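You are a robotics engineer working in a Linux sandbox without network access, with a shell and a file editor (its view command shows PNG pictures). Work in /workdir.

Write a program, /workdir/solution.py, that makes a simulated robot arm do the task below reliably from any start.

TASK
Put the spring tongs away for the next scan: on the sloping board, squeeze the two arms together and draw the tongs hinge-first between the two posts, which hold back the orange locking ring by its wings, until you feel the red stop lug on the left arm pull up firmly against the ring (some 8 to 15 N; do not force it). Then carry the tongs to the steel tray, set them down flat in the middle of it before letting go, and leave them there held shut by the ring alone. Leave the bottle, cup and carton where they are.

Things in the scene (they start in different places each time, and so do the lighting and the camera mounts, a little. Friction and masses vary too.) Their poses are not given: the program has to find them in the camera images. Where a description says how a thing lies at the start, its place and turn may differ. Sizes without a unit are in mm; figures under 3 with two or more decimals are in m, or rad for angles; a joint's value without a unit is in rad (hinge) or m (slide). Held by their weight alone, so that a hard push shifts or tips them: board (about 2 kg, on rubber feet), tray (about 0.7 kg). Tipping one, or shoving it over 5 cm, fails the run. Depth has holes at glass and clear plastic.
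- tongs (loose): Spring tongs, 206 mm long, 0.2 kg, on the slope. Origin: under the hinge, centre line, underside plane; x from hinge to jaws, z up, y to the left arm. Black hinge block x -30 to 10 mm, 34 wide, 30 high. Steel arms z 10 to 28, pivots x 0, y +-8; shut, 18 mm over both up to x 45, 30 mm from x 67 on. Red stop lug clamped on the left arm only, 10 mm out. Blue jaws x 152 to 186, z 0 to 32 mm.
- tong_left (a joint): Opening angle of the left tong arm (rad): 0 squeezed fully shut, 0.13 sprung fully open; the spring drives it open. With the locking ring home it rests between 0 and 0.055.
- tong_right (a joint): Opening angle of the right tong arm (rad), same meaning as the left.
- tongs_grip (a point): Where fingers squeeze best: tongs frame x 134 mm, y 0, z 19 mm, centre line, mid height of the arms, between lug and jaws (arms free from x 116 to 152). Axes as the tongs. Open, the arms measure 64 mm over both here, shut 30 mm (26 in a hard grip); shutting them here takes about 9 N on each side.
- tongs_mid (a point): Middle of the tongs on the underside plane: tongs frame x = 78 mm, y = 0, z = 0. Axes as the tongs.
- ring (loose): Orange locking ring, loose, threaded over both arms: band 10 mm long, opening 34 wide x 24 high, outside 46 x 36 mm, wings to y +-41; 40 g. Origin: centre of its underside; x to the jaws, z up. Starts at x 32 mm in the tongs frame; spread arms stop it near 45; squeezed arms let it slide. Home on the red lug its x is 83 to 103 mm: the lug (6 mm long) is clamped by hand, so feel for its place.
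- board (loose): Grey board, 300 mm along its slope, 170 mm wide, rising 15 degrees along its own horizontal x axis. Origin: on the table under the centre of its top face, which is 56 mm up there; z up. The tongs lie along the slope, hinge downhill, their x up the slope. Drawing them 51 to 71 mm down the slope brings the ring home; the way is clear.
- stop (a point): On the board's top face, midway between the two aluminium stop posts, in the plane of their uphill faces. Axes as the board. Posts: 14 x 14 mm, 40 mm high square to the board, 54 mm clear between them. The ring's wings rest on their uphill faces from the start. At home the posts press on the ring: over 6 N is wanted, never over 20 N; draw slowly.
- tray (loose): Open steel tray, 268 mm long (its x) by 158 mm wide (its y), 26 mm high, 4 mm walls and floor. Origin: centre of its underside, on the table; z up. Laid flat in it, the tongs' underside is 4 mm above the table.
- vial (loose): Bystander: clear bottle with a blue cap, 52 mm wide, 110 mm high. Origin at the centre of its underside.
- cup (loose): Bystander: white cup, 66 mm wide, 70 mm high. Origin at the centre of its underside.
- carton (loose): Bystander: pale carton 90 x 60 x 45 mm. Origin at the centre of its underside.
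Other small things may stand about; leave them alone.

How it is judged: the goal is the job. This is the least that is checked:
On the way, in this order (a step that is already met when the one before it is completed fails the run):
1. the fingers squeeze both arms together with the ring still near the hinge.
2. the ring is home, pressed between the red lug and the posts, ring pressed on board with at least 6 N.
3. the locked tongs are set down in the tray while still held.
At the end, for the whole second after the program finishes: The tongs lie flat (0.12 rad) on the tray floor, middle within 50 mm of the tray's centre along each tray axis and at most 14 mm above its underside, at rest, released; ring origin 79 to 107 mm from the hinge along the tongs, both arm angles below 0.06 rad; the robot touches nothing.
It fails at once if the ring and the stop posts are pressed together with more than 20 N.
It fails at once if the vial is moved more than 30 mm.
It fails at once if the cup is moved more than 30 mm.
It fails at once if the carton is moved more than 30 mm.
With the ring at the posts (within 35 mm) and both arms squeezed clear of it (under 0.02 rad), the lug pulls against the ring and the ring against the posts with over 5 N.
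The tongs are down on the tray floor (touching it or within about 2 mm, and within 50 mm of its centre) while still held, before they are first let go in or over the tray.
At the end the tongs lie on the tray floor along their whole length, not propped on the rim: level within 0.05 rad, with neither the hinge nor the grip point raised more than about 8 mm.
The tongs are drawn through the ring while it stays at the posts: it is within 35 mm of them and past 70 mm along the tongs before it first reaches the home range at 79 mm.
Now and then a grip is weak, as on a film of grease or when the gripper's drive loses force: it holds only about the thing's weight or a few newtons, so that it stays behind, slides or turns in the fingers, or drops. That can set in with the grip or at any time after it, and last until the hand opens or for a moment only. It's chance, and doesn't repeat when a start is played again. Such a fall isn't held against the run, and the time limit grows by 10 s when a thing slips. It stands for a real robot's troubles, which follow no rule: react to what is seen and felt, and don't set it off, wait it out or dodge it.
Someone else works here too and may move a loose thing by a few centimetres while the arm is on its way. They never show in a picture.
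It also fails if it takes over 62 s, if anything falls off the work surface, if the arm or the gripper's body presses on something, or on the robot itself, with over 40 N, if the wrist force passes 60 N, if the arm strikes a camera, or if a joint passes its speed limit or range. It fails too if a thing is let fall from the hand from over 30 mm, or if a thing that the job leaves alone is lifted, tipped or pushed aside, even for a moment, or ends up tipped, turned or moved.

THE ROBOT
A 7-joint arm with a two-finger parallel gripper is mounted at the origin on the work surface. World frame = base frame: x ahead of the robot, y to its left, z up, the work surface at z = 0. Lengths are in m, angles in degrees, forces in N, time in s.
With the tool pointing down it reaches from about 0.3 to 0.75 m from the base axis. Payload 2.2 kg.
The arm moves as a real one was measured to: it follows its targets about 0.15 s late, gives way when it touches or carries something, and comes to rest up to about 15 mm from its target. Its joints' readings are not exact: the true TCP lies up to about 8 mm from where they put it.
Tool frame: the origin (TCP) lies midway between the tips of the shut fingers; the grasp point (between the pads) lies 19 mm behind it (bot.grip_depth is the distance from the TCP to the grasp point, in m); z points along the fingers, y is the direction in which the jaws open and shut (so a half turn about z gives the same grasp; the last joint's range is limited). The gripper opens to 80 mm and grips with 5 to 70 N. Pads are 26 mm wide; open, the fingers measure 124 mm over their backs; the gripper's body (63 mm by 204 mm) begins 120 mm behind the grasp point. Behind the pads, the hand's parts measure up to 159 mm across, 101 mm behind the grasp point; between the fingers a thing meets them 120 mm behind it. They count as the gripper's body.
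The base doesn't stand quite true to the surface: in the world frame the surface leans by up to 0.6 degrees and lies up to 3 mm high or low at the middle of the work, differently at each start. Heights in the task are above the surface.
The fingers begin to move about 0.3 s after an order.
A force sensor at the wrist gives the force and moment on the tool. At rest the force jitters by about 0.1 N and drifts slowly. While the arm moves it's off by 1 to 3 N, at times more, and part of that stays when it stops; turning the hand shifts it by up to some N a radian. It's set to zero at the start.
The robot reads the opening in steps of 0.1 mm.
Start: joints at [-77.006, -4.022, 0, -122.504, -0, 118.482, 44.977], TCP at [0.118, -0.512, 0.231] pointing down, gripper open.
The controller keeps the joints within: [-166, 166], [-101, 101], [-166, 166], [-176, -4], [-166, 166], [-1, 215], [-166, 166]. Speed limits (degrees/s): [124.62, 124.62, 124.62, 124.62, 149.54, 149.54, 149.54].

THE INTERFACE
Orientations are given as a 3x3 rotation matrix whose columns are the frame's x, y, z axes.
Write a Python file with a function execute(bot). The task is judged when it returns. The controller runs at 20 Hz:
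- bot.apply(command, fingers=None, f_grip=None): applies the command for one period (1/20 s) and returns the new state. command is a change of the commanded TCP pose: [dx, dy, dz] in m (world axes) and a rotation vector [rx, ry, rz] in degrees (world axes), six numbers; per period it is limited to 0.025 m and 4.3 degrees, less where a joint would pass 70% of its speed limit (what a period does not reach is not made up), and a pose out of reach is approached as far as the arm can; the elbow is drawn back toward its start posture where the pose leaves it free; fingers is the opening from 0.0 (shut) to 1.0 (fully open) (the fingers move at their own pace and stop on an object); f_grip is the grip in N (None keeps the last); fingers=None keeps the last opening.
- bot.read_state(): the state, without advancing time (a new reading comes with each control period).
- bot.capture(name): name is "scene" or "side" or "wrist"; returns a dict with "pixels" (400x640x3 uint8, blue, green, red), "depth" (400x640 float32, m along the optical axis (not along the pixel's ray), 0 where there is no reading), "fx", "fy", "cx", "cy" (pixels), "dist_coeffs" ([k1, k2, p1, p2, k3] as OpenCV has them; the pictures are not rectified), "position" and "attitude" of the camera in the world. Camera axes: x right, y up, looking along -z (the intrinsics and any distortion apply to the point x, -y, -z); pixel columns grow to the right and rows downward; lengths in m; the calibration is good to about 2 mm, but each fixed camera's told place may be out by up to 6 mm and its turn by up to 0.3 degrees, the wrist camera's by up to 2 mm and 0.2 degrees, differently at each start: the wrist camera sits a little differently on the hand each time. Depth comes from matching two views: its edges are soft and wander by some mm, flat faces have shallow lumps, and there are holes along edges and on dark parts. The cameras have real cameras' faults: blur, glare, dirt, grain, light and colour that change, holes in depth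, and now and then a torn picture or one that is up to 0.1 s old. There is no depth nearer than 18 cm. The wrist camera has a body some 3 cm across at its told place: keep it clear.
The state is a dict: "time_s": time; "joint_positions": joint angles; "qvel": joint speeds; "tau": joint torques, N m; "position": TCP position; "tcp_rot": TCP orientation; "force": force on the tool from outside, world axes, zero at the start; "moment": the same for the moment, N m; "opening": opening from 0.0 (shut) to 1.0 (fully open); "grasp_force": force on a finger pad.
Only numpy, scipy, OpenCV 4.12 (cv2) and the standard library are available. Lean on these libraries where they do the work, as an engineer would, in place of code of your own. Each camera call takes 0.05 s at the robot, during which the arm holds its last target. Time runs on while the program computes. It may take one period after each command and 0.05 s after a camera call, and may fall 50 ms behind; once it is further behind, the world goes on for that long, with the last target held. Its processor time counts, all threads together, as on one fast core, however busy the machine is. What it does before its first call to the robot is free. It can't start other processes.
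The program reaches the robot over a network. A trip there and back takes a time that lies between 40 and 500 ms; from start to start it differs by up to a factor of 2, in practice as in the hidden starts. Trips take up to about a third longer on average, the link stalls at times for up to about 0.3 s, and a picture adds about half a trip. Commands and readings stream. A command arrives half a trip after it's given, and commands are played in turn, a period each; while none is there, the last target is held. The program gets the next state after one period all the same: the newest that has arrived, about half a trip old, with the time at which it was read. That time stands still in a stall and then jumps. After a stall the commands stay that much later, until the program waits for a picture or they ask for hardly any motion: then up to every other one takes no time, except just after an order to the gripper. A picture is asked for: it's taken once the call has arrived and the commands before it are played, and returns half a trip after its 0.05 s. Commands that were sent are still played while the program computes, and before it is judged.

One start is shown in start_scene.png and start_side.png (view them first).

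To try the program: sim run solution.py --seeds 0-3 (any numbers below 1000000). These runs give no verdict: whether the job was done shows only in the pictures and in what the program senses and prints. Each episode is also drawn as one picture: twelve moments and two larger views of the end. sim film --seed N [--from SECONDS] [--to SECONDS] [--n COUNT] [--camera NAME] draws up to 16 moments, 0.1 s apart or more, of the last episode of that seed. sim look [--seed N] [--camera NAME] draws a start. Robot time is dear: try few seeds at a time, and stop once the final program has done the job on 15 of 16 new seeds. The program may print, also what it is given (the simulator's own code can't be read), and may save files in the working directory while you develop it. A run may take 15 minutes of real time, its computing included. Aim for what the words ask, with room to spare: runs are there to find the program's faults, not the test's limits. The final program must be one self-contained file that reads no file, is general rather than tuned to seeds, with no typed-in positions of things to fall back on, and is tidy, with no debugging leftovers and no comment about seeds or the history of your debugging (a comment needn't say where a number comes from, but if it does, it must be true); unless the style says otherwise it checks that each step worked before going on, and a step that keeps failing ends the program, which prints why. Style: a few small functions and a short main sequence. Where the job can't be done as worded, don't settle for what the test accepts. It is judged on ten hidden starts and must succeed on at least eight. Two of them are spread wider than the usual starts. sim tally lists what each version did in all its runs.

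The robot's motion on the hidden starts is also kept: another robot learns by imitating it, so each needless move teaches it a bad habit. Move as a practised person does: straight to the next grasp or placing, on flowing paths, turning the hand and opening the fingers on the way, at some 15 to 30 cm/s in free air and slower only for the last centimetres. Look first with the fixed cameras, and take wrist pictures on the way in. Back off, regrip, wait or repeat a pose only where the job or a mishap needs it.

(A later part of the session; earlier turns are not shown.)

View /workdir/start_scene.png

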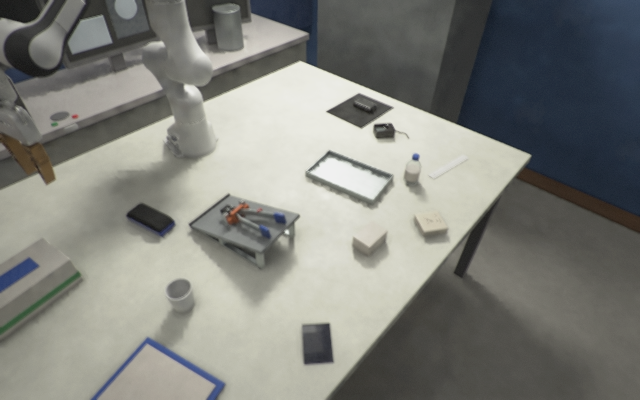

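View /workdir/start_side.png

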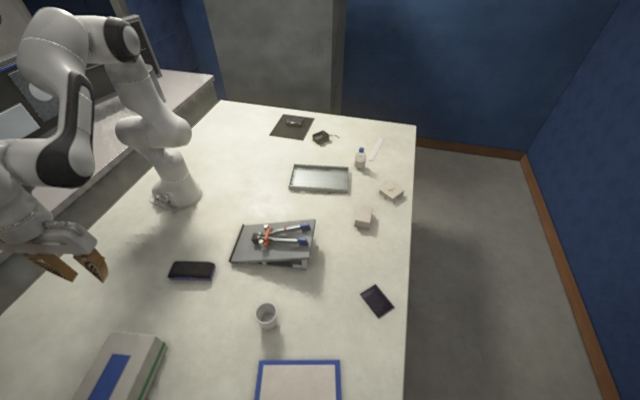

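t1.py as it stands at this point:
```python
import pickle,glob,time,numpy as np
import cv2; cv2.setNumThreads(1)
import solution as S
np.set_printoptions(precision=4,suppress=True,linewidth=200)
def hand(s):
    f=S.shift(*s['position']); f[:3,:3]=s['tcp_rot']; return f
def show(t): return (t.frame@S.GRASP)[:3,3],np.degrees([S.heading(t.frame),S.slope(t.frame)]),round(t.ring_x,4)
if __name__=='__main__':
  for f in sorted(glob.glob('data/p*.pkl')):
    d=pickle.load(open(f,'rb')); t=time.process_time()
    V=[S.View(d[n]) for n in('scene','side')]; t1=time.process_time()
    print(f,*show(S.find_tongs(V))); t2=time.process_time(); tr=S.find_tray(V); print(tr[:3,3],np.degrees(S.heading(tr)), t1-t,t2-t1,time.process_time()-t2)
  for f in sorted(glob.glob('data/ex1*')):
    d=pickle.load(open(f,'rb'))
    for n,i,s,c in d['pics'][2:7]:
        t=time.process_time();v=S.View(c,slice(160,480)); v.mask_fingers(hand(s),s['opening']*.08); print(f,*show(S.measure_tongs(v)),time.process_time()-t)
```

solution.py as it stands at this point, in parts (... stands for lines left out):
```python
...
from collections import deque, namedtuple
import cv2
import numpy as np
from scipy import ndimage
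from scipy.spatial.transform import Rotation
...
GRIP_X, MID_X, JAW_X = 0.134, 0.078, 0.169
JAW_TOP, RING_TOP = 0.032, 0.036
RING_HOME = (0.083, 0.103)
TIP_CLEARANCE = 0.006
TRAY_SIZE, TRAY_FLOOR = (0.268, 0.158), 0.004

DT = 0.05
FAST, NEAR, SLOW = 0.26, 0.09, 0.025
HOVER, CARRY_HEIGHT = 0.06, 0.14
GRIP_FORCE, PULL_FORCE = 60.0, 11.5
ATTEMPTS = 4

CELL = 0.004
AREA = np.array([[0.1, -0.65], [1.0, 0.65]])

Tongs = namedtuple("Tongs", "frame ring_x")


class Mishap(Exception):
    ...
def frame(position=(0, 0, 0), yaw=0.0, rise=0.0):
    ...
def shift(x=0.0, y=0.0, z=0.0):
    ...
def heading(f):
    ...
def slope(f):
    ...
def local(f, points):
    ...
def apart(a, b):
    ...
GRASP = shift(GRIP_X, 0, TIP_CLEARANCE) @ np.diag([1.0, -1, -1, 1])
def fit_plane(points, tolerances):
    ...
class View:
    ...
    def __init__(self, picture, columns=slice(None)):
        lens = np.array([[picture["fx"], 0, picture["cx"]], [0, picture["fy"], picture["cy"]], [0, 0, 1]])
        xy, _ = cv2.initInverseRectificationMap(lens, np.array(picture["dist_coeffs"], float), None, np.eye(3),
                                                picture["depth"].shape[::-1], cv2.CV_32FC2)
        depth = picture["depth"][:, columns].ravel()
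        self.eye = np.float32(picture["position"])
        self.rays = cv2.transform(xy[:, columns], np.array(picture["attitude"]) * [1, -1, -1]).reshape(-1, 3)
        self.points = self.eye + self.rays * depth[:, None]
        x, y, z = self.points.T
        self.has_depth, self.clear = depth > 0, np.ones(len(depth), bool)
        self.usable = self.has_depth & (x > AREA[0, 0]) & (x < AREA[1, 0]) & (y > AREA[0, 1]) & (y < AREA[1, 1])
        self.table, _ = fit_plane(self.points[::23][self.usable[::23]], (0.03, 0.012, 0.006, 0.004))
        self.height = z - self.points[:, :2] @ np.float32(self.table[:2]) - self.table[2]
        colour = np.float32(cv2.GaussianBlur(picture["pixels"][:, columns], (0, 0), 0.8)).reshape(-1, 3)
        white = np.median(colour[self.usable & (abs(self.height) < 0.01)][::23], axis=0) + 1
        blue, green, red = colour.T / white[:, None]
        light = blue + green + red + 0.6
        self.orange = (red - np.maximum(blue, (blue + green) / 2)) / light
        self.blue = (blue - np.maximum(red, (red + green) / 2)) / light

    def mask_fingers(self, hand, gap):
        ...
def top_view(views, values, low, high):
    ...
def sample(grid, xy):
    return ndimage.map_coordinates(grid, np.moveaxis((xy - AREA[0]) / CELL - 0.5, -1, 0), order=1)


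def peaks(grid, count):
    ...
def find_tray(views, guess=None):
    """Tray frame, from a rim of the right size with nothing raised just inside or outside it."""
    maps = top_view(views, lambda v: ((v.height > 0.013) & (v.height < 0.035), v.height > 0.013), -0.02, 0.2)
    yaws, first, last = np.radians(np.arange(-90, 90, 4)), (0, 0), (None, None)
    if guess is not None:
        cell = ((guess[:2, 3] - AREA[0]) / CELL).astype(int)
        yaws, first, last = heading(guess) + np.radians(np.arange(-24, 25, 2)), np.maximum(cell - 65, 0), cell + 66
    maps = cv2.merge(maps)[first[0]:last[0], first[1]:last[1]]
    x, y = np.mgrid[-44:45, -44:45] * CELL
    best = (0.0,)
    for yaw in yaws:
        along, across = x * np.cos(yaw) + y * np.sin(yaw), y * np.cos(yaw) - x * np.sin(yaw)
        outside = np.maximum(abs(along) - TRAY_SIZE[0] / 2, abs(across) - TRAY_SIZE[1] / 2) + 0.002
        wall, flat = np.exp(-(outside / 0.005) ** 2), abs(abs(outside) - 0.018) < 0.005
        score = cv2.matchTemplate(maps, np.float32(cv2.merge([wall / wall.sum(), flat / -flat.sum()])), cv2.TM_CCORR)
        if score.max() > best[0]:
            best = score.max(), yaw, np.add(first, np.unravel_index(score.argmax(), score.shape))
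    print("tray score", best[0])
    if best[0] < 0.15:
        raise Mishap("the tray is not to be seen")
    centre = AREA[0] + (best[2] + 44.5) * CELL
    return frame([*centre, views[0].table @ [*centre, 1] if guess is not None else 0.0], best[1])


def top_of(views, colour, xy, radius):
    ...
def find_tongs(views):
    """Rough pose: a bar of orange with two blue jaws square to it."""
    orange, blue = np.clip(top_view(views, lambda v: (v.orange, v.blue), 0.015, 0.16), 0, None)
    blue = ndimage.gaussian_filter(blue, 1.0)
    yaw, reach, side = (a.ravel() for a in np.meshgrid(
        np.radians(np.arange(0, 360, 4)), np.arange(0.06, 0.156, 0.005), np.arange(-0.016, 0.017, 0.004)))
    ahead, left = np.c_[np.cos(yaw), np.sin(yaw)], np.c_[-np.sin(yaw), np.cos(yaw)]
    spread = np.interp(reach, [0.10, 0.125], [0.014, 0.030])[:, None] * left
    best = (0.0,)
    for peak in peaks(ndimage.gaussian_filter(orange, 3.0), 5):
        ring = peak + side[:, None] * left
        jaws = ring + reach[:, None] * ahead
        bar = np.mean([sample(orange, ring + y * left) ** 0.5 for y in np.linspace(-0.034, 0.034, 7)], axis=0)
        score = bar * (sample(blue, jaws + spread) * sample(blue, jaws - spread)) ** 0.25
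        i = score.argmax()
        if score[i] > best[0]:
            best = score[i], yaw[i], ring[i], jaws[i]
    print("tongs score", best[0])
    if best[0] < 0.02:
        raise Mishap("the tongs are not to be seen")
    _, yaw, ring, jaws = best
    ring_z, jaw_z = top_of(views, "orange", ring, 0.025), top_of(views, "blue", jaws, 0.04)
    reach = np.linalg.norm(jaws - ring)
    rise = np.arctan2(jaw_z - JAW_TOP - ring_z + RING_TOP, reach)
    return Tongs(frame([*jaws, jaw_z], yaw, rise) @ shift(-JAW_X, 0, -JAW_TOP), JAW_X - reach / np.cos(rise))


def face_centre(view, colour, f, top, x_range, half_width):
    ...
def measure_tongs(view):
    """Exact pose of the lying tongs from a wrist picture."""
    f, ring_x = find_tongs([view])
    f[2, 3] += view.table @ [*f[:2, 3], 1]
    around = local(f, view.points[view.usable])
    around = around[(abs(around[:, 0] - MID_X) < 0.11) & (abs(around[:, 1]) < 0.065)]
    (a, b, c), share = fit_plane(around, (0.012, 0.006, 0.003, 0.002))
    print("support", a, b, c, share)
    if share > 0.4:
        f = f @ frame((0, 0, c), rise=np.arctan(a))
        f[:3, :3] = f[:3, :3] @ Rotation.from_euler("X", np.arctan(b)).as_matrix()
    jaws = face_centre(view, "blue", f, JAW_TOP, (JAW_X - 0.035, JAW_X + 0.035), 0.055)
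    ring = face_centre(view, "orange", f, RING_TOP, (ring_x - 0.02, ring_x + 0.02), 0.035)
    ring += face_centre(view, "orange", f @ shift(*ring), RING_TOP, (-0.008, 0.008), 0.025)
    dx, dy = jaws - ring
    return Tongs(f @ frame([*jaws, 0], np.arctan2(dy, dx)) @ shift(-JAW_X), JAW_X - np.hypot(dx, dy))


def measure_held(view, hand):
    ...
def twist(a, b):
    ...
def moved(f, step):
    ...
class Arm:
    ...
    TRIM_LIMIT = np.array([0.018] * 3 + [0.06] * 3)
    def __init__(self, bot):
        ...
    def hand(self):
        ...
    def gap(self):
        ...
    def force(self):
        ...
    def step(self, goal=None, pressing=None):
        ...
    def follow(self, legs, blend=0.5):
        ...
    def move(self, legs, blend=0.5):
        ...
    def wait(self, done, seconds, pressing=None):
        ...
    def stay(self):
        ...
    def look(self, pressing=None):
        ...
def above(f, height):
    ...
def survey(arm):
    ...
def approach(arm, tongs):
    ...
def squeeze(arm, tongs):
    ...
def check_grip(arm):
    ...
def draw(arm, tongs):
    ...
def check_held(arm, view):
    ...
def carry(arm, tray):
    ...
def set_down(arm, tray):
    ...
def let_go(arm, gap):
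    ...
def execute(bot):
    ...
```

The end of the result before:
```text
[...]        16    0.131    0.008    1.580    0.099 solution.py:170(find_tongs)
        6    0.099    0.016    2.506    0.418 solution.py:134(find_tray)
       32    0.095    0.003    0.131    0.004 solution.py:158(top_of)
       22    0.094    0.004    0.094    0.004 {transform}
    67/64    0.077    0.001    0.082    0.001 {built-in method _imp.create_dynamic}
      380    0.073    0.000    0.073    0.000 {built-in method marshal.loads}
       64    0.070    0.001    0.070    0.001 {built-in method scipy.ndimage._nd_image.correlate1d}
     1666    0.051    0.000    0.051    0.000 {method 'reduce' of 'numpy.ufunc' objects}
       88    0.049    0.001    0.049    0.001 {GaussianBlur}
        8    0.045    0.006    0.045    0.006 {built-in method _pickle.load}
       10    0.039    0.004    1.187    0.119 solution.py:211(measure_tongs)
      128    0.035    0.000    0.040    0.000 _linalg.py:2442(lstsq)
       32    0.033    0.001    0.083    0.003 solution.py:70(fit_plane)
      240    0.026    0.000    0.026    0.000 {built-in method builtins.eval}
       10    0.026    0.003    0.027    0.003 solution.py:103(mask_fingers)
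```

```bash
cd /workdir; python3 - <<'E'
s=open('solution.py').read()
a=s.index('        xy, _ = cv2.initInv'); b=s.index('        depth = picture["depth"][:, col')
s=s[:a]+'''        undo = -np.array(picture["dist_coeffs"], float)  # first-order inverse of the lens distortion
        xy, _ = cv2.initUndistortRectifyMap(np.eye(3), undo, None, lens, picture["depth"].shape[::-1], cv2.CV_32FC2)
'''+s[b:]
s=s.replace('''    return ndimage.map_coordinates(grid, np.moveaxis((xy - AREA[0]) / CELL - 0.5, -1, 0), order=1)''','''    cells = np.float32((xy - AREA[0]) / CELL - 0.5)
    return cv2.remap(grid, cells[None, :, 1], cells[None, :, 0], cv2.INTER_LINEAR)[0]''')
s=s.replace("CELL = 0.004","CELL = 0.005").replace("np.mgrid[-44:45, -44:45]","np.mgrid[-35:36, -35:36]").replace("+ 44.5)","+ 35.5)").replace("cell - 65, 0), cell + 66","cell - 52, 0), cell + 53").replace("np.arange(-90, 90, 4)","np.arange(-90, 90, 5)")
s=s.replace("ndimage.gaussian_filter(blue, 1.0)","cv2.GaussianBlur(blue, (0, 0), 0.8)").replace("ndimage.gaussian_filter(orange, 3.0)","cv2.GaussianBlur(orange, (0, 0), 2.5)")
s=s.replace('''    return Tongs(f @ frame([*jaws, 0], np.arctan2(dy, dx)) @ shift(-JAW_X), JAW_X - np.hypot(dx, dy))''','''    jaw_x = JAW_X - (0.002 if dx > 0.11 else 0.0)  # spread jaws stand a little nearer the hinge
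    return Tongs(f @ frame([*jaws, 0], np.arctan2(dy, dx)) @ shift(-jaw_x), jaw_x - np.hypot(dx, dy))''')
open('solution.py','w').write(s)
E
OMP_NUM_THREADS=1 OPENBLAS_NUM_THREADS=1 python3 t1.py | grep -v -e support -e "tongs score"
cat > mk.sh <<'E'
#!/bin/bash
# usage: mk.sh tag  -> dev.py = solution + logging wrapper
cat solution.py logbot.py > dev.py
cat >> dev.py <<F

_execute=execute
def execute(bot):
    np.set_printoptions(precision=4,suppress=True,linewidth=200)
    b=LogBot(bot)
    try: _execute(b)
    finally: b.save('$1')
F
E
chmod +x mk.sh; ./mk.sh r1; sim run dev.py --seeds 0-1
```

```text
data/p0_917.pkl [ 0.601  -0.2678  0.0819] [16.     14.4966] 0.0296
tray score 0.42409983
[0.6175 0.2325 0.    ] -5.0 0.07869698999999997 0.03701237000000002 0.17498915000000004
data/p1_918.pkl [ 0.6441 -0.2434  0.0817] [ 4.     14.6276] 0.0346
tray score 0.38829413
[0.5375 0.2175 0.    ] -9.999999999999998 0.062397909999999945 0.035150930000000025 0.18358067
data/p2_921.pkl [0.6242 0.2431 0.0773] [-12.      12.4923] 0.0358
tray score 0.35659683
[ 0.6325 -0.1275  0.    ] -15.000000000000002 0.044445029999999885 0.03497790000000012 0.20241277000000002
data/p3_916.pkl [0.641  0.1026 0.0795] [-16.      13.4678] 0.0302
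tray score 0.3947863
[ 0.5125 -0.1775  0.    ] 9.999999999999998 0.04820379000000008 0.04642572999999994 0.16763563999999986
data/p4_1544.pkl [0.639  0.093  0.0774] [-12.      13.6736] 0.0301
tray score 0.39259705
[ 0.5975 -0.2575  0.    ] -9.999999999999998 0.04221092000000004 0.03555561099999993 0.1640951100000001
data/p5_1547.pkl [ 0.5447 -0.2845  0.0806] [-8.     13.6079] 0.0301
tray score 0.41932514
[0.5375 0.2775 0.    ] -15.000000000000002 0.04758983900000002 0.03648697099999998 0.164929039
data/ex1_0994.pkl [0.6469 0.0904 0.0919] [-15.4902  15.3542] 0.0329 0.06580282000000004
data/ex1_0994.pkl [0.6472 0.0899 0.0922] [-15.1395  15.3913] 0.0326 0.06477210999999983
data/ex1_0994.pkl [0.6471 0.0912 0.0923] [-14.9054  15.38  ] 0.0325 0.06762796000000026
data/ex1_0994.pkl [0.6478 0.091  0.0925] [-14.7073  15.3814] 0.0319 0.06666818000000019
data/ex1_0994.pkl [0.6475 0.0921 0.0925] [-15.0579  15.3679] 0.0326 0.06949435999999976
data/ex1_9900.pkl [ 0.6443 -0.2538  0.0863] [ 4.5102 15.2122] 0.0328 0.06587946000000011
data/ex1_9900.pkl [ 0.6439 -0.2539  0.0862] [ 4.5192 15.1636] 0.033 0.0886871010000001
data/ex1_9900.pkl [ 0.645  -0.2532  0.0866] [ 4.2182 15.2402] 0.0326 0.09363757900000014
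data/ex1_9900.pkl [ 0.6451 -0.2527  0.0866] [ 4.5038 15.2377] 0.0323 0.0876979200000001
data/ex1_9900.pkl [ 0.6456 -0.2526  0.0867] [ 4.4659 15.2402] 0.0326 0.08369254100000001
seed 0: ran (22.18 s, 0.1 s of it while the program computed)
  peaks (forces smoothed over 0.04 s; joint_speed as a share of its limit): {'wrist_N': 12.09, 'joint_speed': 0.4}
  printed:
    tongs score 0.06803367
    tray score 0.3947863
    tongs score 0.11238043
    support 0.0026846165757574074 -0.022765177608205806 -0.0006719648486321339 0.6023039365273115
    seen 4.825 [ 0.007  -0.0111  0.0128 -0.018  -0.0295  0.0185] 0.032486427297631626
    at grasp 6.125 [0.1329 0.0004 0.008 ]
    gripped 7.1833 0.02293068322981366 54.52518258969576 [ 0.1363 -0.0014  0.0037]
    pulled 13.3833 10.590773720251514 0.057670678167265337 0.08654485407939627
    held 13.625 -0.0036200436353683585 0.09300819391012193
    held 16.65 -0.00584440791606905 0.09031694555282593
    tray score 0.22920495
    tray moved [ 0.005  -0.015   0.0054  0.      0.      0.0349]
    touch 18.6 -0.0034579424686481766 [0.1349 0.0004 0.0025]
    tongs score 0.15261652
    support -0.0098531340508754 -0.005353643684889006 0.00023401928156958646 0.6440807732797397
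    end [-0.005  -0.0001  0.0033] 0.09140226636154136 [-0.005  -0.0051  1.    ]
    saved /workdir/data/r1_0994.pkl
seed 1: ran (20.02 s, 0.09 s of it while the program computed)
  peaks (forces smoothed over 0.04 s; joint_speed as a share of its limit): {'wrist_N': 10.93, 'joint_speed': 0.34}
  printed:
    tongs score 0.0853952
    tray score 0.42409983
    tongs score 0.1539663
    support -0.03190615187667943 -0.02667289299538332 0.0007876713965280224 0.5653052631578948
    seen 3.6667 [-0.0064 -0.002   0.0054 -0.016   0.0047  0.0157] 0.03178487611894687
    at grasp 4.9667 [ 0.1355 -0.0002  0.0063]
    gripped 6.0083 0.02237813664596273 60.57066589593887 [ 0.1349 -0.0016  0.0041]
    pulled 10.6583 10.524127205257727 0.05399694887598246 0.07350376611961226
    held 10.8667 -0.0009870224595070198 0.08914698803424839
    held 14.7833 -0.000704269349575043 0.08657610380649566
    tray score 0.22396767
    tray moved [ 0.005  -0.01    0.0019  0.      0.      0.0698]
    touch 16.575 -0.0023127645570831567 [ 0.1355 -0.0004  0.0037]
    tongs score 0.09628169
    support -0.0059686916244179435 -0.016193206601343837 0.00022424288377893842 0.6266375545851528
    end [-0.0009 -0.0003  0.0036] 0.08829722208655744 [-0.0003 -0.0162  0.9999]
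    saved /workdir/data/r1_9126.pkl
seed 0 drawn, picture: /workdir/pics/film_10_0.png
seed 1 drawn, picture: /workdir/pics/film_10_1.png
2 run
```

View /workdir/pics/film_10_0.png

```bash
cd /workdir; cat > lg.py <<'E'
import pickle,sys,numpy as np,cv2
from scipy.spatial.transform import Rotation as Rot
np.set_printoptions(precision=1,suppress=True,linewidth=220,formatter={'float':lambda x:'%6.1f'%x})
d=pickle.load(open(sys.argv[1],'rb')); t0,t1,k=float(sys.argv[2]),float(sys.argv[3]),int(sys.argv[4])
c=np.array([0.118,-0.512,0.231])+np.cumsum([l[0][:3] for l in d['log']],0)
for i,l in enumerate(d['log']):
    s=l[3];R=s['tcp_rot']
    if t0<=s['time_s']<=t1 and i%k==0:
        e=Rot.from_matrix(R@np.diag([1,-1,-1])).as_euler('ZYX',degrees=True)
        print('%4d %5.2f'%(i,s['time_s']),s['position']*1000,'lead',(c[i]-s['position'])@R*1000,'ypr',e,'F',s['force']@R,'M',s['moment']@R*10,'%.1f %.0f'%(s['opening']*80,s['grasp_force']))
W=[p[3]['pixels'][100:380,160:480] for p in d['pics'] if p[0]=='wrist']
W=[cv2.resize(np.clip(w*(130/np.median(w)),0,255).astype(np.uint8),None,fx=1.5,fy=1.5,interpolation=cv2.INTER_CUBIC) for w in W]
while len(W)%3: W.append(W[0]*0)
cv2.imwrite('a.png',np.vstack([np.hstack(W[i:i+3]) for i in range(0,len(W),3)]))
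E
python3 lg.py data/r1_0994.pkl 4 22 3
```

View /workdir/a.png

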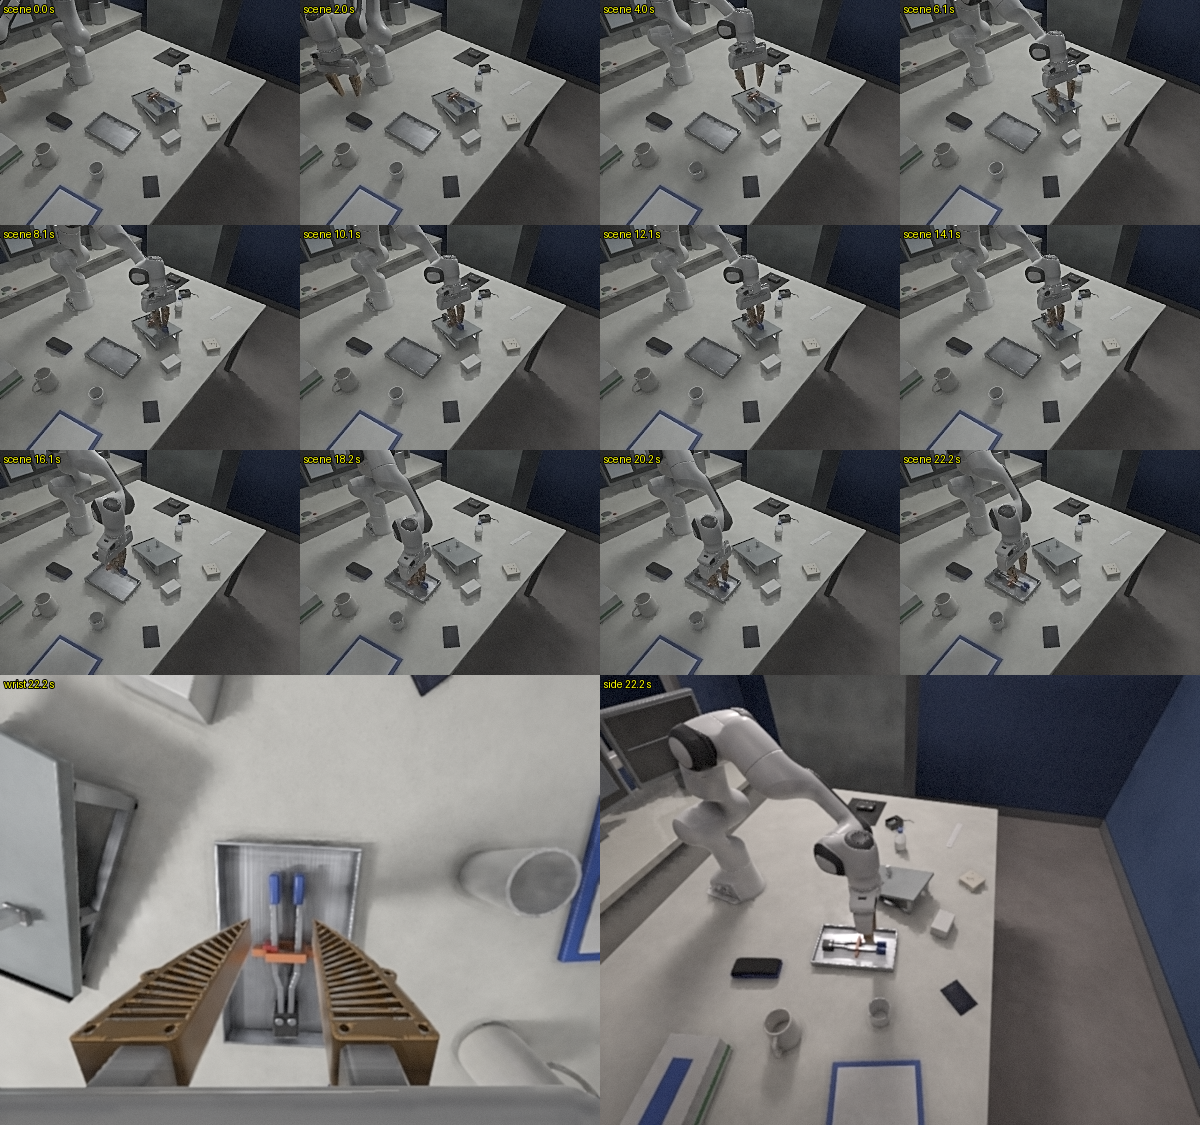

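```text
  72  4.13 [ 592.7   91.4  178.1] lead [  19.4  -23.9   35.1] ypr [ -17.4  -13.1    0.1] F [  -2.6    2.9   -0.2] M [   0.2   -5.5   -0.5] 80.0 0
  75  4.29 [ 607.6  104.1  161.8] lead [  14.4   -7.3   24.2] ypr [ -15.8  -12.7   -0.2] F [  -3.6    1.4   -0.2] M [  -0.0   -5.5   -0.5] 80.0 0
  78  4.43 [ 615.5  105.3  144.1] lead [  14.4   -4.8    6.0] ypr [ -15.3  -12.4   -0.2] F [  -3.7    1.8    0.7] M [  -0.9   -5.5   -0.4] 80.0 0
  81  4.57 [ 619.8  104.8  135.2] lead [  14.6   -5.3   -3.6] ypr [ -15.2  -12.3   -0.1] F [  -3.4    2.3    1.4] M [  -1.3   -5.8   -0.4] 80.0 0
  84  4.97 [ 627.3  106.4  138.6] lead [   7.9   -1.6   -0.9] ypr [ -15.3  -13.1   -0.3] F [  -3.9    2.3    0.7] M [  -1.0   -6.2   -0.4] 80.0 0
  87  5.13 [ 627.8  105.4  138.4] lead [  12.2    1.4    4.3] ypr [ -15.4  -13.2   -0.4] F [  -4.0    2.7    0.4] M [  -1.2   -6.1   -0.4] 80.0 0
  90  5.27 [ 629.4  103.9  138.2] lead [  15.4    4.0   12.7] ypr [ -15.4  -13.5   -0.4] F [  -3.3    2.6   -0.0] M [  -0.9   -6.3   -0.4] 80.0 0
  93  5.42 [ 634.3   99.0  136.0] lead [  10.2    0.9   18.7] ypr [ -15.4  -14.2   -0.5] F [  -4.1    2.0    0.1] M [  -0.9   -6.4   -0.4] 80.0 0
  96  5.58 [ 640.4   92.8  126.4] lead [   4.8   -3.6   16.9] ypr [ -15.1  -15.0   -0.7] F [  -3.6    2.8   -0.2] M [  -1.5   -6.3   -0.5] 80.0 0
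  99  5.73 [ 642.7   92.7  115.8] lead [   4.9   -3.3   15.1] ypr [ -15.0  -15.1   -0.6] F [  -2.6    2.5   -0.6] M [  -1.1   -6.6   -0.5] 80.0 0
 102  5.88 [ 644.2   93.2  106.8] lead [   5.8   -2.3   13.0] ypr [ -14.9  -15.2   -0.5] F [  -3.1    2.7   -0.2] M [  -1.0   -6.7   -0.5] 80.0 0
 105  6.03 [ 645.7   92.7   98.9] lead [   6.4   -2.2    6.6] ypr [ -14.9  -15.3   -0.5] F [  -3.7    1.8   -0.1] M [  -0.9   -6.8   -0.5] 80.0 0
 108  6.17 [ 646.9   92.2   92.3] lead [   7.2   -2.1   -0.0] ypr [ -14.9  -15.4   -0.4] F [  -3.7    2.3    0.2] M [  -1.1   -6.8   -0.3] 80.0 0
 111  6.33 [ 648.0   91.8   90.4] lead [   6.9   -2.2   -2.5] ypr [ -14.8  -15.6   -0.5] F [  -3.4    2.5   -0.2] M [  -1.1   -6.7   -0.3] 80.0 0
 114  6.48 [ 648.7   91.3   90.4] lead [   6.3   -2.3   -3.3] ypr [ -14.7  -15.8   -0.7] F [  -3.7    2.2    0.0] M [  -0.9   -6.8   -0.4] 80.0 0
 117  6.63 [ 649.2   90.6   90.3] lead [   5.6   -2.9   -4.2] ypr [ -14.6  -15.9   -0.9] F [  -3.8    2.1    0.0] M [  -0.8   -7.0   -0.4] 76.0 0
 120  6.76 [ 649.7   90.3   90.5] lead [   4.7   -3.3   -4.8] ypr [ -14.5  -16.0   -1.0] F [  -3.7    1.8    0.5] M [  -0.4   -6.9   -0.3] 64.4 3
 123  6.92 [ 650.1   89.7   90.7] lead [   3.6   -4.0   -5.5] ypr [ -14.8  -16.1   -1.0] F [  -4.0    2.0    0.7] M [  -1.3   -7.0   -0.8] 47.9 6
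 126  7.06 [ 650.3   89.5   90.7] lead [   2.8   -4.5   -6.3] ypr [ -15.1  -16.0   -0.9] F [  -4.1    3.0    0.2] M [  -3.6   -7.7   -1.2] 34.8 8
 129  7.22 [ 650.4   89.6   90.8] lead [   1.8   -4.8   -8.9] ypr [ -15.7  -15.9   -0.6] F [  -4.0    2.4    1.0] M [  -2.4   -7.2   -1.0] 22.2 61
 132  7.38 [ 650.1   91.0   90.6] lead [  -1.1   -3.7   -9.5] ypr [ -16.0  -15.8   -0.4] F [  -3.3    2.5    1.5] M [  -2.4   -6.7   -0.7] 22.2 61
 135  7.53 [ 649.8   93.0   90.9] lead [  -6.7   -1.7   -9.6] ypr [ -16.0  -15.6   -0.1] F [  -3.6    1.9    2.1] M [  -1.2   -6.7   -0.4] 22.2 61
 138  7.67 [ 649.6   94.9   91.3] lead [ -12.3    0.9  -10.1] ypr [ -15.8  -15.5   -0.1] F [  -3.8    1.9    2.4] M [  -1.1   -6.4   -0.4] 22.2 61
 141  7.83 [ 646.0   96.9   89.7] lead [ -14.4    3.2  -11.5] ypr [ -15.4  -15.3   -0.3] F [  -3.7    2.0    2.2] M [  -1.0   -6.4   -0.5] 22.2 61
 144  7.98 [ 638.5   97.6   88.1] lead [ -13.3    3.3  -12.1] ypr [ -15.1  -15.0   -0.6] F [  -4.0    2.5    2.3] M [  -1.0   -5.9   -0.3] 22.2 61
 147  8.13 [ 631.6   97.3   87.7] lead [ -13.1    2.0  -11.5] ypr [ -14.8  -14.8   -0.9] F [  -3.5    2.3    3.0] M [  -0.6   -4.6   -0.3] 22.2 61
 150  8.28 [ 625.4   97.5   87.1] lead [ -12.6    0.8  -11.0] ypr [ -14.6  -14.8   -1.0] F [  -3.3    2.0    2.6] M [  -0.7   -4.6   -0.3] 22.2 61
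 153  8.43 [ 618.5   98.4   86.0] lead [  -8.9   -0.2  -10.5] ypr [ -14.3  -14.9   -1.0] F [  -3.8    2.7    2.6] M [  -0.8   -4.7   -0.3] 22.2 61
 156  8.57 [ 613.4   99.4   85.1] lead [  -5.8   -0.9  -10.0] ypr [ -14.0  -15.0   -0.9] F [  -3.6    2.0    3.0] M [  -0.8   -5.0   -0.3] 22.2 61
 159  8.73 [ 609.6  100.2   84.8] lead [  -3.7   -1.5   -9.1] ypr [ -13.9  -15.2   -0.8] F [  -3.1    1.9    2.7] M [  -0.5   -4.6   -0.2] 22.2 61
 162  8.87 [ 608.1  100.8   84.6] lead [  -3.8   -1.7   -8.5] ypr [ -13.7  -15.3   -0.7] F [  -3.7    2.0    2.9] M [  -0.5   -4.7   -0.2] 22.2 61
 165  9.03 [ 606.0  101.6   83.8] lead [  -3.3   -1.9   -8.2] ypr [ -13.6  -15.4   -0.7] F [  -3.8    2.8    1.8] M [  -1.0   -6.1   -0.4] 22.2 61
 168  9.18 [ 604.1  102.2   83.0] lead [  -2.9   -2.0   -8.1] ypr [ -13.5  -15.4   -0.8] F [  -3.9    2.4    1.9] M [  -1.1   -6.2   -0.4] 22.2 61
 171  9.32 [ 602.7  102.8   82.2] lead [  -3.0   -2.0   -8.2] ypr [ -13.7  -15.4   -0.8] F [  -3.8    2.3    2.2] M [  -1.1   -6.2   -0.4] 22.2 61
 174  9.45 [ 601.3  103.5   81.4] lead [  -3.2   -1.8   -8.4] ypr [ -14.0  -15.3   -0.7] F [  -3.9    2.3    2.3] M [  -1.2   -6.3   -0.5] 22.2 61
 177  9.63 [ 599.4  104.5   80.5] lead [  -2.7   -1.4   -8.8] ypr [ -14.5  -15.3   -0.6] F [  -3.6    2.4    2.3] M [  -1.2   -6.2   -0.4] 22.2 61
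 180  9.78 [ 597.8  105.1   79.9] lead [  -2.8   -1.2   -8.9] ypr [ -14.8  -15.3   -0.5] F [  -3.8    2.7    2.4] M [  -1.2   -6.1   -0.4] 22.2 61
 183  9.93 [ 596.2  105.6   79.4] lead [  -2.8   -1.0   -9.0] ypr [ -15.0  -15.3   -0.5] F [  -4.0    2.5    1.9] M [  -1.1   -6.0   -0.4] 22.2 61
 186 10.06 [ 594.8  106.0   79.0] lead [  -3.1   -0.8   -9.1] ypr [ -15.1  -15.3   -0.5] F [  -3.6    1.7    2.2] M [  -1.0   -5.9   -0.4] 22.2 61
 189 10.22 [ 594.4  106.1   79.1] lead [  -4.6   -0.7   -8.9] ypr [ -15.2  -15.5   -0.3] F [  -2.3    2.1    2.7] M [  -1.4   -1.4   -0.0] 22.2 61
 192 10.38 [ 594.3  106.1   79.2] lead [  -6.3   -0.6   -8.8] ypr [ -15.3  -15.6   -0.2] F [  -0.9    2.4    3.0] M [  -2.0    1.8    0.1] 22.2 61
 195 10.53 [ 594.2  106.2   79.3] lead [  -7.9   -0.4   -8.7] ypr [ -15.3  -15.8   -0.1] F [  -0.2    2.4    3.6] M [  -2.4    4.8    0.3] 22.2 61
 198 10.68 [ 594.2  106.2   79.4] lead [  -9.4   -0.2   -8.5] ypr [ -15.3  -15.9   -0.0] F [   1.2    2.4    3.8] M [  -2.9    8.2    0.5] 22.2 61
 201 10.80 [ 594.1  106.3   79.5] lead [ -10.7   -0.1   -8.4] ypr [ -15.3  -15.9   -0.0] F [   1.6    2.6    4.1] M [  -3.1   10.3    0.7] 22.2 61
 204 10.98 [ 594.1  106.3   79.5] lead [ -11.9    0.1   -8.2] ypr [ -15.2  -16.0   -0.0] F [   2.7    2.6    4.4] M [  -3.5   13.2    0.8] 22.1 61
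 207 11.13 [ 594.0  106.3   79.5] lead [ -13.0    0.3   -8.1] ypr [ -15.2  -16.0   -0.1] F [   3.2    3.2    4.6] M [  -4.1   14.7    0.9] 22.1 61
 210 11.28 [ 594.0  106.3   79.5] lead [ -14.1    0.5   -8.0] ypr [ -15.2  -16.0   -0.1] F [   3.1    3.2    4.4] M [  -4.6   15.9    0.9] 22.1 61
 213 11.43 [ 594.0  106.4   79.5] lead [ -15.1    0.7   -7.8] ypr [ -15.2  -16.0   -0.1] F [   3.7    3.0    4.3] M [  -5.0   17.2    1.0] 22.1 61
 216 11.58 [ 594.0  106.4   79.5] lead [ -16.0    0.9   -7.7] ypr [ -15.2  -16.0   -0.1] F [   4.1    3.5    4.6] M [  -5.3   18.1    1.0] 22.1 61
 219 11.72 [ 594.0  106.4   79.5] lead [ -16.9    1.0   -7.6] ypr [ -15.1  -16.0   -0.2] F [   4.2    3.5    4.5] M [  -5.6   18.9    1.0] 22.1 61
 222 11.87 [ 594.0  106.4   79.5] lead [ -17.8    1.2   -7.4] ypr [ -15.1  -16.0   -0.2] F [   4.6    3.8    4.3] M [  -5.9   19.7    1.0] 22.1 61
 225 12.03 [ 593.9  106.4   79.5] lead [ -18.6    1.4   -7.3] ypr [ -15.1  -16.0   -0.2] F [   5.1    3.8    4.6] M [  -6.2   20.5    1.1] 22.1 61
 228 12.18 [ 593.9  106.4   79.5] lead [ -19.3    1.6   -7.1] ypr [ -15.1  -16.0   -0.2] F [   5.1    3.6    4.5] M [  -6.3   21.1    1.1] 22.1 61
 231 12.32 [ 593.9  106.5   79.5] lead [ -20.0    1.8   -7.0] ypr [ -15.1  -16.0   -0.2] F [   5.2    3.6    4.5] M [  -6.4   21.5    1.1] 22.1 61
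 234 12.47 [ 593.9  106.5   79.5] lead [ -20.7    2.0   -6.9] ypr [ -15.1  -16.0   -0.2] F [   5.3    3.6    4.4] M [  -6.6   21.8    1.1] 22.1 61
 237 12.63 [ 593.9  106.5   79.5] lead [ -21.4    2.2   -6.7] ypr [ -15.1  -16.0   -0.2] F [   5.5    3.7    4.2] M [  -6.7   22.2    1.1] 22.1 60
 240 12.78 [ 593.9  106.5   79.5] lead [ -22.1    2.4   -6.6] ypr [ -15.1  -16.0   -0.2] F [   5.5    3.8    4.5] M [  -6.8   22.5    1.1] 22.1 60
 243 12.93 [ 593.9  106.5   79.5] lead [ -22.8    2.6   -6.5] ypr [ -15.1  -16.0   -0.2] F [   5.7    3.8    4.5] M [  -6.9   22.7    1.2] 22.1 60
 246 13.05 [ 593.9  106.5   79.5] lead [ -23.4    2.8   -6.3] ypr [ -15.1  -16.0   -0.2] F [   6.1    3.7    4.5] M [  -6.5   23.7    1.4] 22.1 60
 249 13.22 [ 593.8  106.4   79.4] lead [ -23.9    2.9   -6.2] ypr [ -15.1  -16.0   -0.3] F [   6.6    3.7    4.4] M [  -5.7   25.5    1.6] 22.1 60
 252 13.38 [ 593.8  106.4   79.4] lead [ -24.3    3.0   -6.1] ypr [ -15.1  -16.0   -0.3] F [   7.2    3.2    4.6] M [  -5.1   26.9    1.8] 22.1 60
 255 13.77 [ 593.7  106.3   79.3] lead [   0.7    0.6   -2.1] ypr [ -15.1  -16.0   -0.3] F [   7.8    2.9    4.4] M [  -4.2   29.0    2.1] 22.1 60
 258 13.93 [ 594.0  104.8   79.8] lead [  -0.3   -0.8   -4.3] ypr [ -15.0  -15.1   -0.7] F [  -3.8    2.8    2.4] M [  -0.9   -5.7   -0.2] 22.2 61
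 261 14.07 [ 594.0  103.7   79.2] lead [  -1.1   -2.3  -12.7] ypr [ -14.7  -14.1   -1.2] F [  -3.5    1.9    2.4] M [  -0.8   -4.6   -0.3] 22.2 61
 264 14.21 [ 593.5  103.2   80.3] lead [  -1.9   -3.5  -24.2] ypr [ -14.8  -13.0   -1.4] F [  -3.7    2.0    3.4] M [  -0.4   -3.6   -0.1] 22.2 61
 267 14.36 [ 591.4  103.4   88.1] lead [  -2.6   -3.7  -32.4] ypr [ -15.0   -9.8   -1.5] F [  -4.4    2.2    3.2] M [  -0.3   -4.4   -0.4] 22.2 61
 270 14.53 [ 588.2  103.0  104.8] lead [  -2.7    2.2  -31.2] ypr [ -15.2   -4.4   -1.5] F [  -3.7    1.9    2.0] M [  -0.6   -1.9   -0.2] 22.2 61
 273 14.67 [ 587.2  102.2  120.2] lead [  -0.5   22.4  -25.2] ypr [ -15.2   -0.4   -1.3] F [  -3.4    1.7    1.9] M [  -0.0    0.0   -0.2] 22.2 61
 276 14.82 [ 587.1   94.6  133.7] lead [   3.5   49.8  -13.8] ypr [ -14.3    2.0   -0.9] F [  -4.4    1.0    1.6] M [   0.8    0.5   -0.1] 22.2 61
 279 14.97 [ 587.9   71.3  138.4] lead [   2.1   65.6   -9.1] ypr [ -12.3    2.8   -0.7] F [  -4.8    0.4    2.7] M [   1.1    0.5   -0.2] 22.2 61
 282 15.11 [ 588.6   36.3  140.1] lead [  -3.1   70.0   -7.1] ypr [  -9.7    3.1   -0.7] F [  -4.1    1.3    1.5] M [  -0.6    1.7   -0.2] 22.2 61
 285 15.27 [ 585.1   -8.4  140.1] lead [  -6.7   63.9   -7.2] ypr [  -6.2    3.3   -0.5] F [  -3.9    2.3    2.8] M [  -1.7    1.5   -0.3] 22.2 61
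 288 15.40 [ 580.7  -41.1  140.4] lead [  -7.5   69.0   -6.6] ypr [  -3.3    3.5   -0.4] F [  -4.3    2.2    2.0] M [  -1.1    1.1   -0.3] 22.2 61
 291 15.57 [ 575.7  -82.5  141.2] lead [  -8.5   58.9   -1.0] ypr [   0.6    3.5   -0.1] F [  -3.7    2.2    2.2] M [  -1.0    1.4   -0.3] 22.2 61
 294 15.72 [ 568.9 -121.0  141.4] lead [  -3.8   37.2   13.7] ypr [   4.0    3.5    0.2] F [  -4.3    2.6    1.9] M [  -2.5    0.9   -0.4] 22.2 61
 297 15.86 [ 561.7 -149.4  140.2] lead [   5.4   14.0   32.6] ypr [   6.8    3.5    0.6] F [  -4.9    2.9    1.9] M [  -3.7    0.2   -0.5] 22.2 61
 300 16.02 [ 558.4 -164.3  126.1] lead [  10.6    0.3   32.6] ypr [   8.9    3.8    1.1] F [  -5.2    4.0    1.1] M [  -3.6    0.1   -0.5] 22.2 61
 303 16.17 [ 559.3 -165.4  103.3] lead [   9.5   -0.9   14.2] ypr [   9.7    4.0    1.1] F [  -5.1    2.5    3.0] M [  -2.2    0.9   -0.4] 22.2 61
 306 16.31 [ 560.8 -164.6   85.9] lead [   8.9    0.6   -2.9] ypr [   9.9    4.2    1.1] F [  -5.2    2.6    3.7] M [  -1.8    1.3   -0.4] 22.2 61
 309 16.75 [ 569.3 -168.3   80.5] lead [   1.4   -4.1   -8.5] ypr [  10.1    2.3    0.5] F [  -5.6    1.6    2.8] M [  -1.8   -0.2   -0.5] 22.2 61
 312 16.88 [ 569.5 -167.9   80.6] lead [   1.2   -1.5   -5.5] ypr [  10.1    2.2    0.5] F [  -4.8    2.2    2.4] M [  -1.7   -0.0   -0.4] 22.2 61
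 315 17.05 [ 570.0 -167.9   81.3] lead [   1.5    4.6    5.4] ypr [  10.1    1.7    0.4] F [  -4.9    2.0    1.9] M [  -1.3    0.0   -0.4] 22.2 61
 318 17.19 [ 569.3 -170.2   78.8] lead [   2.9    7.4   15.0] ypr [  10.5    1.1    0.3] F [  -4.5    1.8    2.3] M [  -1.2    0.2   -0.4] 22.2 61
 321 17.35 [ 566.5 -175.8   70.9] lead [   6.8    3.6   20.3] ypr [  11.2    0.4    0.2] F [  -5.5    2.1    2.3] M [  -1.5   -1.2   -0.4] 22.2 61
 324 17.50 [ 565.7 -180.1   59.1] lead [   9.7    0.2   21.5] ypr [  11.8   -0.1    0.1] F [  -5.7    2.3    2.4] M [  -2.2   -1.6   -0.5] 22.2 61
 327 17.65 [ 566.8 -180.0   44.7] lead [  10.4    0.6   15.3] ypr [  12.0   -0.4    0.1] F [  -5.4    1.7    3.1] M [  -1.6   -1.4   -0.4] 22.2 61
 330 17.80 [ 568.3 -179.0   31.7] lead [  10.1    1.9    6.3] ypr [  12.2   -0.5   -0.0] F [  -5.1    1.7    2.3] M [  -1.2   -1.1   -0.5] 22.2 61
 333 17.95 [ 569.1 -178.8   23.7] lead [  10.3    2.8    2.3] ypr [  12.2   -0.6   -0.1] F [  -5.2    1.4    2.3] M [  -1.4   -1.2   -0.4] 22.2 61
 336 18.09 [ 569.7 -178.8   21.1] lead [  10.4    3.5    3.5] ypr [  12.2   -0.6   -0.1] F [  -5.5    1.9    1.9] M [  -1.2   -1.3   -0.5] 22.2 61
 339 18.25 [ 570.7 -179.0   18.8] lead [  10.1    3.8    5.3] ypr [  12.2   -0.6    0.0] F [  -6.0    2.1    2.3] M [  -1.4   -1.3   -0.5] 22.2 61
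 342 18.38 [ 571.3 -179.3   15.5] lead [   9.8    4.0    6.0] ypr [  12.2   -0.5    0.1] F [  -5.4    1.7    1.7] M [  -1.4   -1.4   -0.5] 22.2 61
 345 18.55 [ 572.8 -180.1   12.2] lead [   8.6    3.2    6.6] ypr [  12.2   -0.4    0.1] F [  -5.4    1.4    0.2] M [  -0.1   -2.7    0.2] 22.2 61
 348 18.69 [ 573.2 -180.3   11.9] lead [  -0.2    0.5   -2.0] ypr [  12.2   -0.4    0.1] F [  -8.0    0.2   -4.5] M [   2.7   -9.8    0.2] 22.1 61
 351 18.84 [ 573.1 -180.3   11.8] lead [  -0.1    0.5   -2.2] ypr [  12.1   -0.4    0.2] F [  -8.8   -0.0   -8.0] M [   3.2  -12.1   -0.0] 22.1 61
 354 18.99 [ 573.1 -180.5   11.9] lead [  -0.1    0.3   -2.1] ypr [  12.1   -0.4    0.2] F [  -6.7   -0.1   -4.0] M [   4.9   -6.5   -0.3] 22.1 61
 357 19.13 [ 573.2 -180.2   12.0] lead [  -0.2    0.5   -2.1] ypr [  12.1   -0.5    0.2] F [  -7.4   -1.0   -5.2] M [   7.3   -9.5   -1.3] 24.9 34
 360 19.30 [ 572.9 -180.1   11.8] lead [  -0.1    0.7   -2.2] ypr [  12.1   -0.5    0.3] F [  -5.6    1.5    0.1] M [  -1.3   -2.3   -0.5] 39.4 0
 363 19.45 [ 572.2 -181.4   11.6] lead [   1.1   -0.5   -2.5] ypr [  11.9   -0.4    0.3] F [  -5.7    1.8    0.1] M [  -1.5   -3.0   -0.5] 53.5 0
 366 19.60 [ 572.2 -181.2   11.6] lead [   1.3   -0.5   -3.6] ypr [  11.9   -0.5    0.3] F [  -4.9    1.6    0.1] M [  -1.2   -2.8   -0.4] 55.9 0
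 369 19.74 [ 572.4 -180.6   11.5] lead [   1.3   -0.2  -14.7] ypr [  12.0   -0.5    0.4] F [  -5.5    1.7   -0.3] M [  -1.2   -2.8   -0.4] 55.9 0
 372 19.88 [ 572.6 -180.0   11.5] lead [   1.3    0.2  -38.8] ypr [  12.0   -0.5    0.4] F [  -5.4    1.7   -0.1] M [  -1.3   -2.8   -0.4] 55.9 0
 375 20.03 [ 574.0 -179.8   13.9] lead [   0.2    0.1  -59.8] ypr [  12.1   -0.7    0.3] F [  -5.8    1.7    1.4] M [  -0.7   -3.7   -0.4] 55.9 0
 378 20.19 [ 581.4 -181.8   32.6] lead [  -5.8   -2.7  -51.3] ypr [  12.2   -1.9   -0.4] F [  -5.1    2.1    0.5] M [  -1.4   -2.9   -0.5] 55.9 0
 381 20.35 [ 583.1 -181.6   63.3] lead [ -10.2   -3.8  -21.6] ypr [  12.4   -2.4   -0.5] F [  -5.8    2.0   -0.3] M [  -1.2   -3.3   -0.6] 55.9 0
 384 20.49 [ 581.0 -180.9   81.8] lead [ -11.9   -3.7   -3.5] ypr [  12.4   -2.3   -0.4] F [  -5.9    1.8   -1.1] M [  -1.1   -3.4   -0.5] 55.9 0
```

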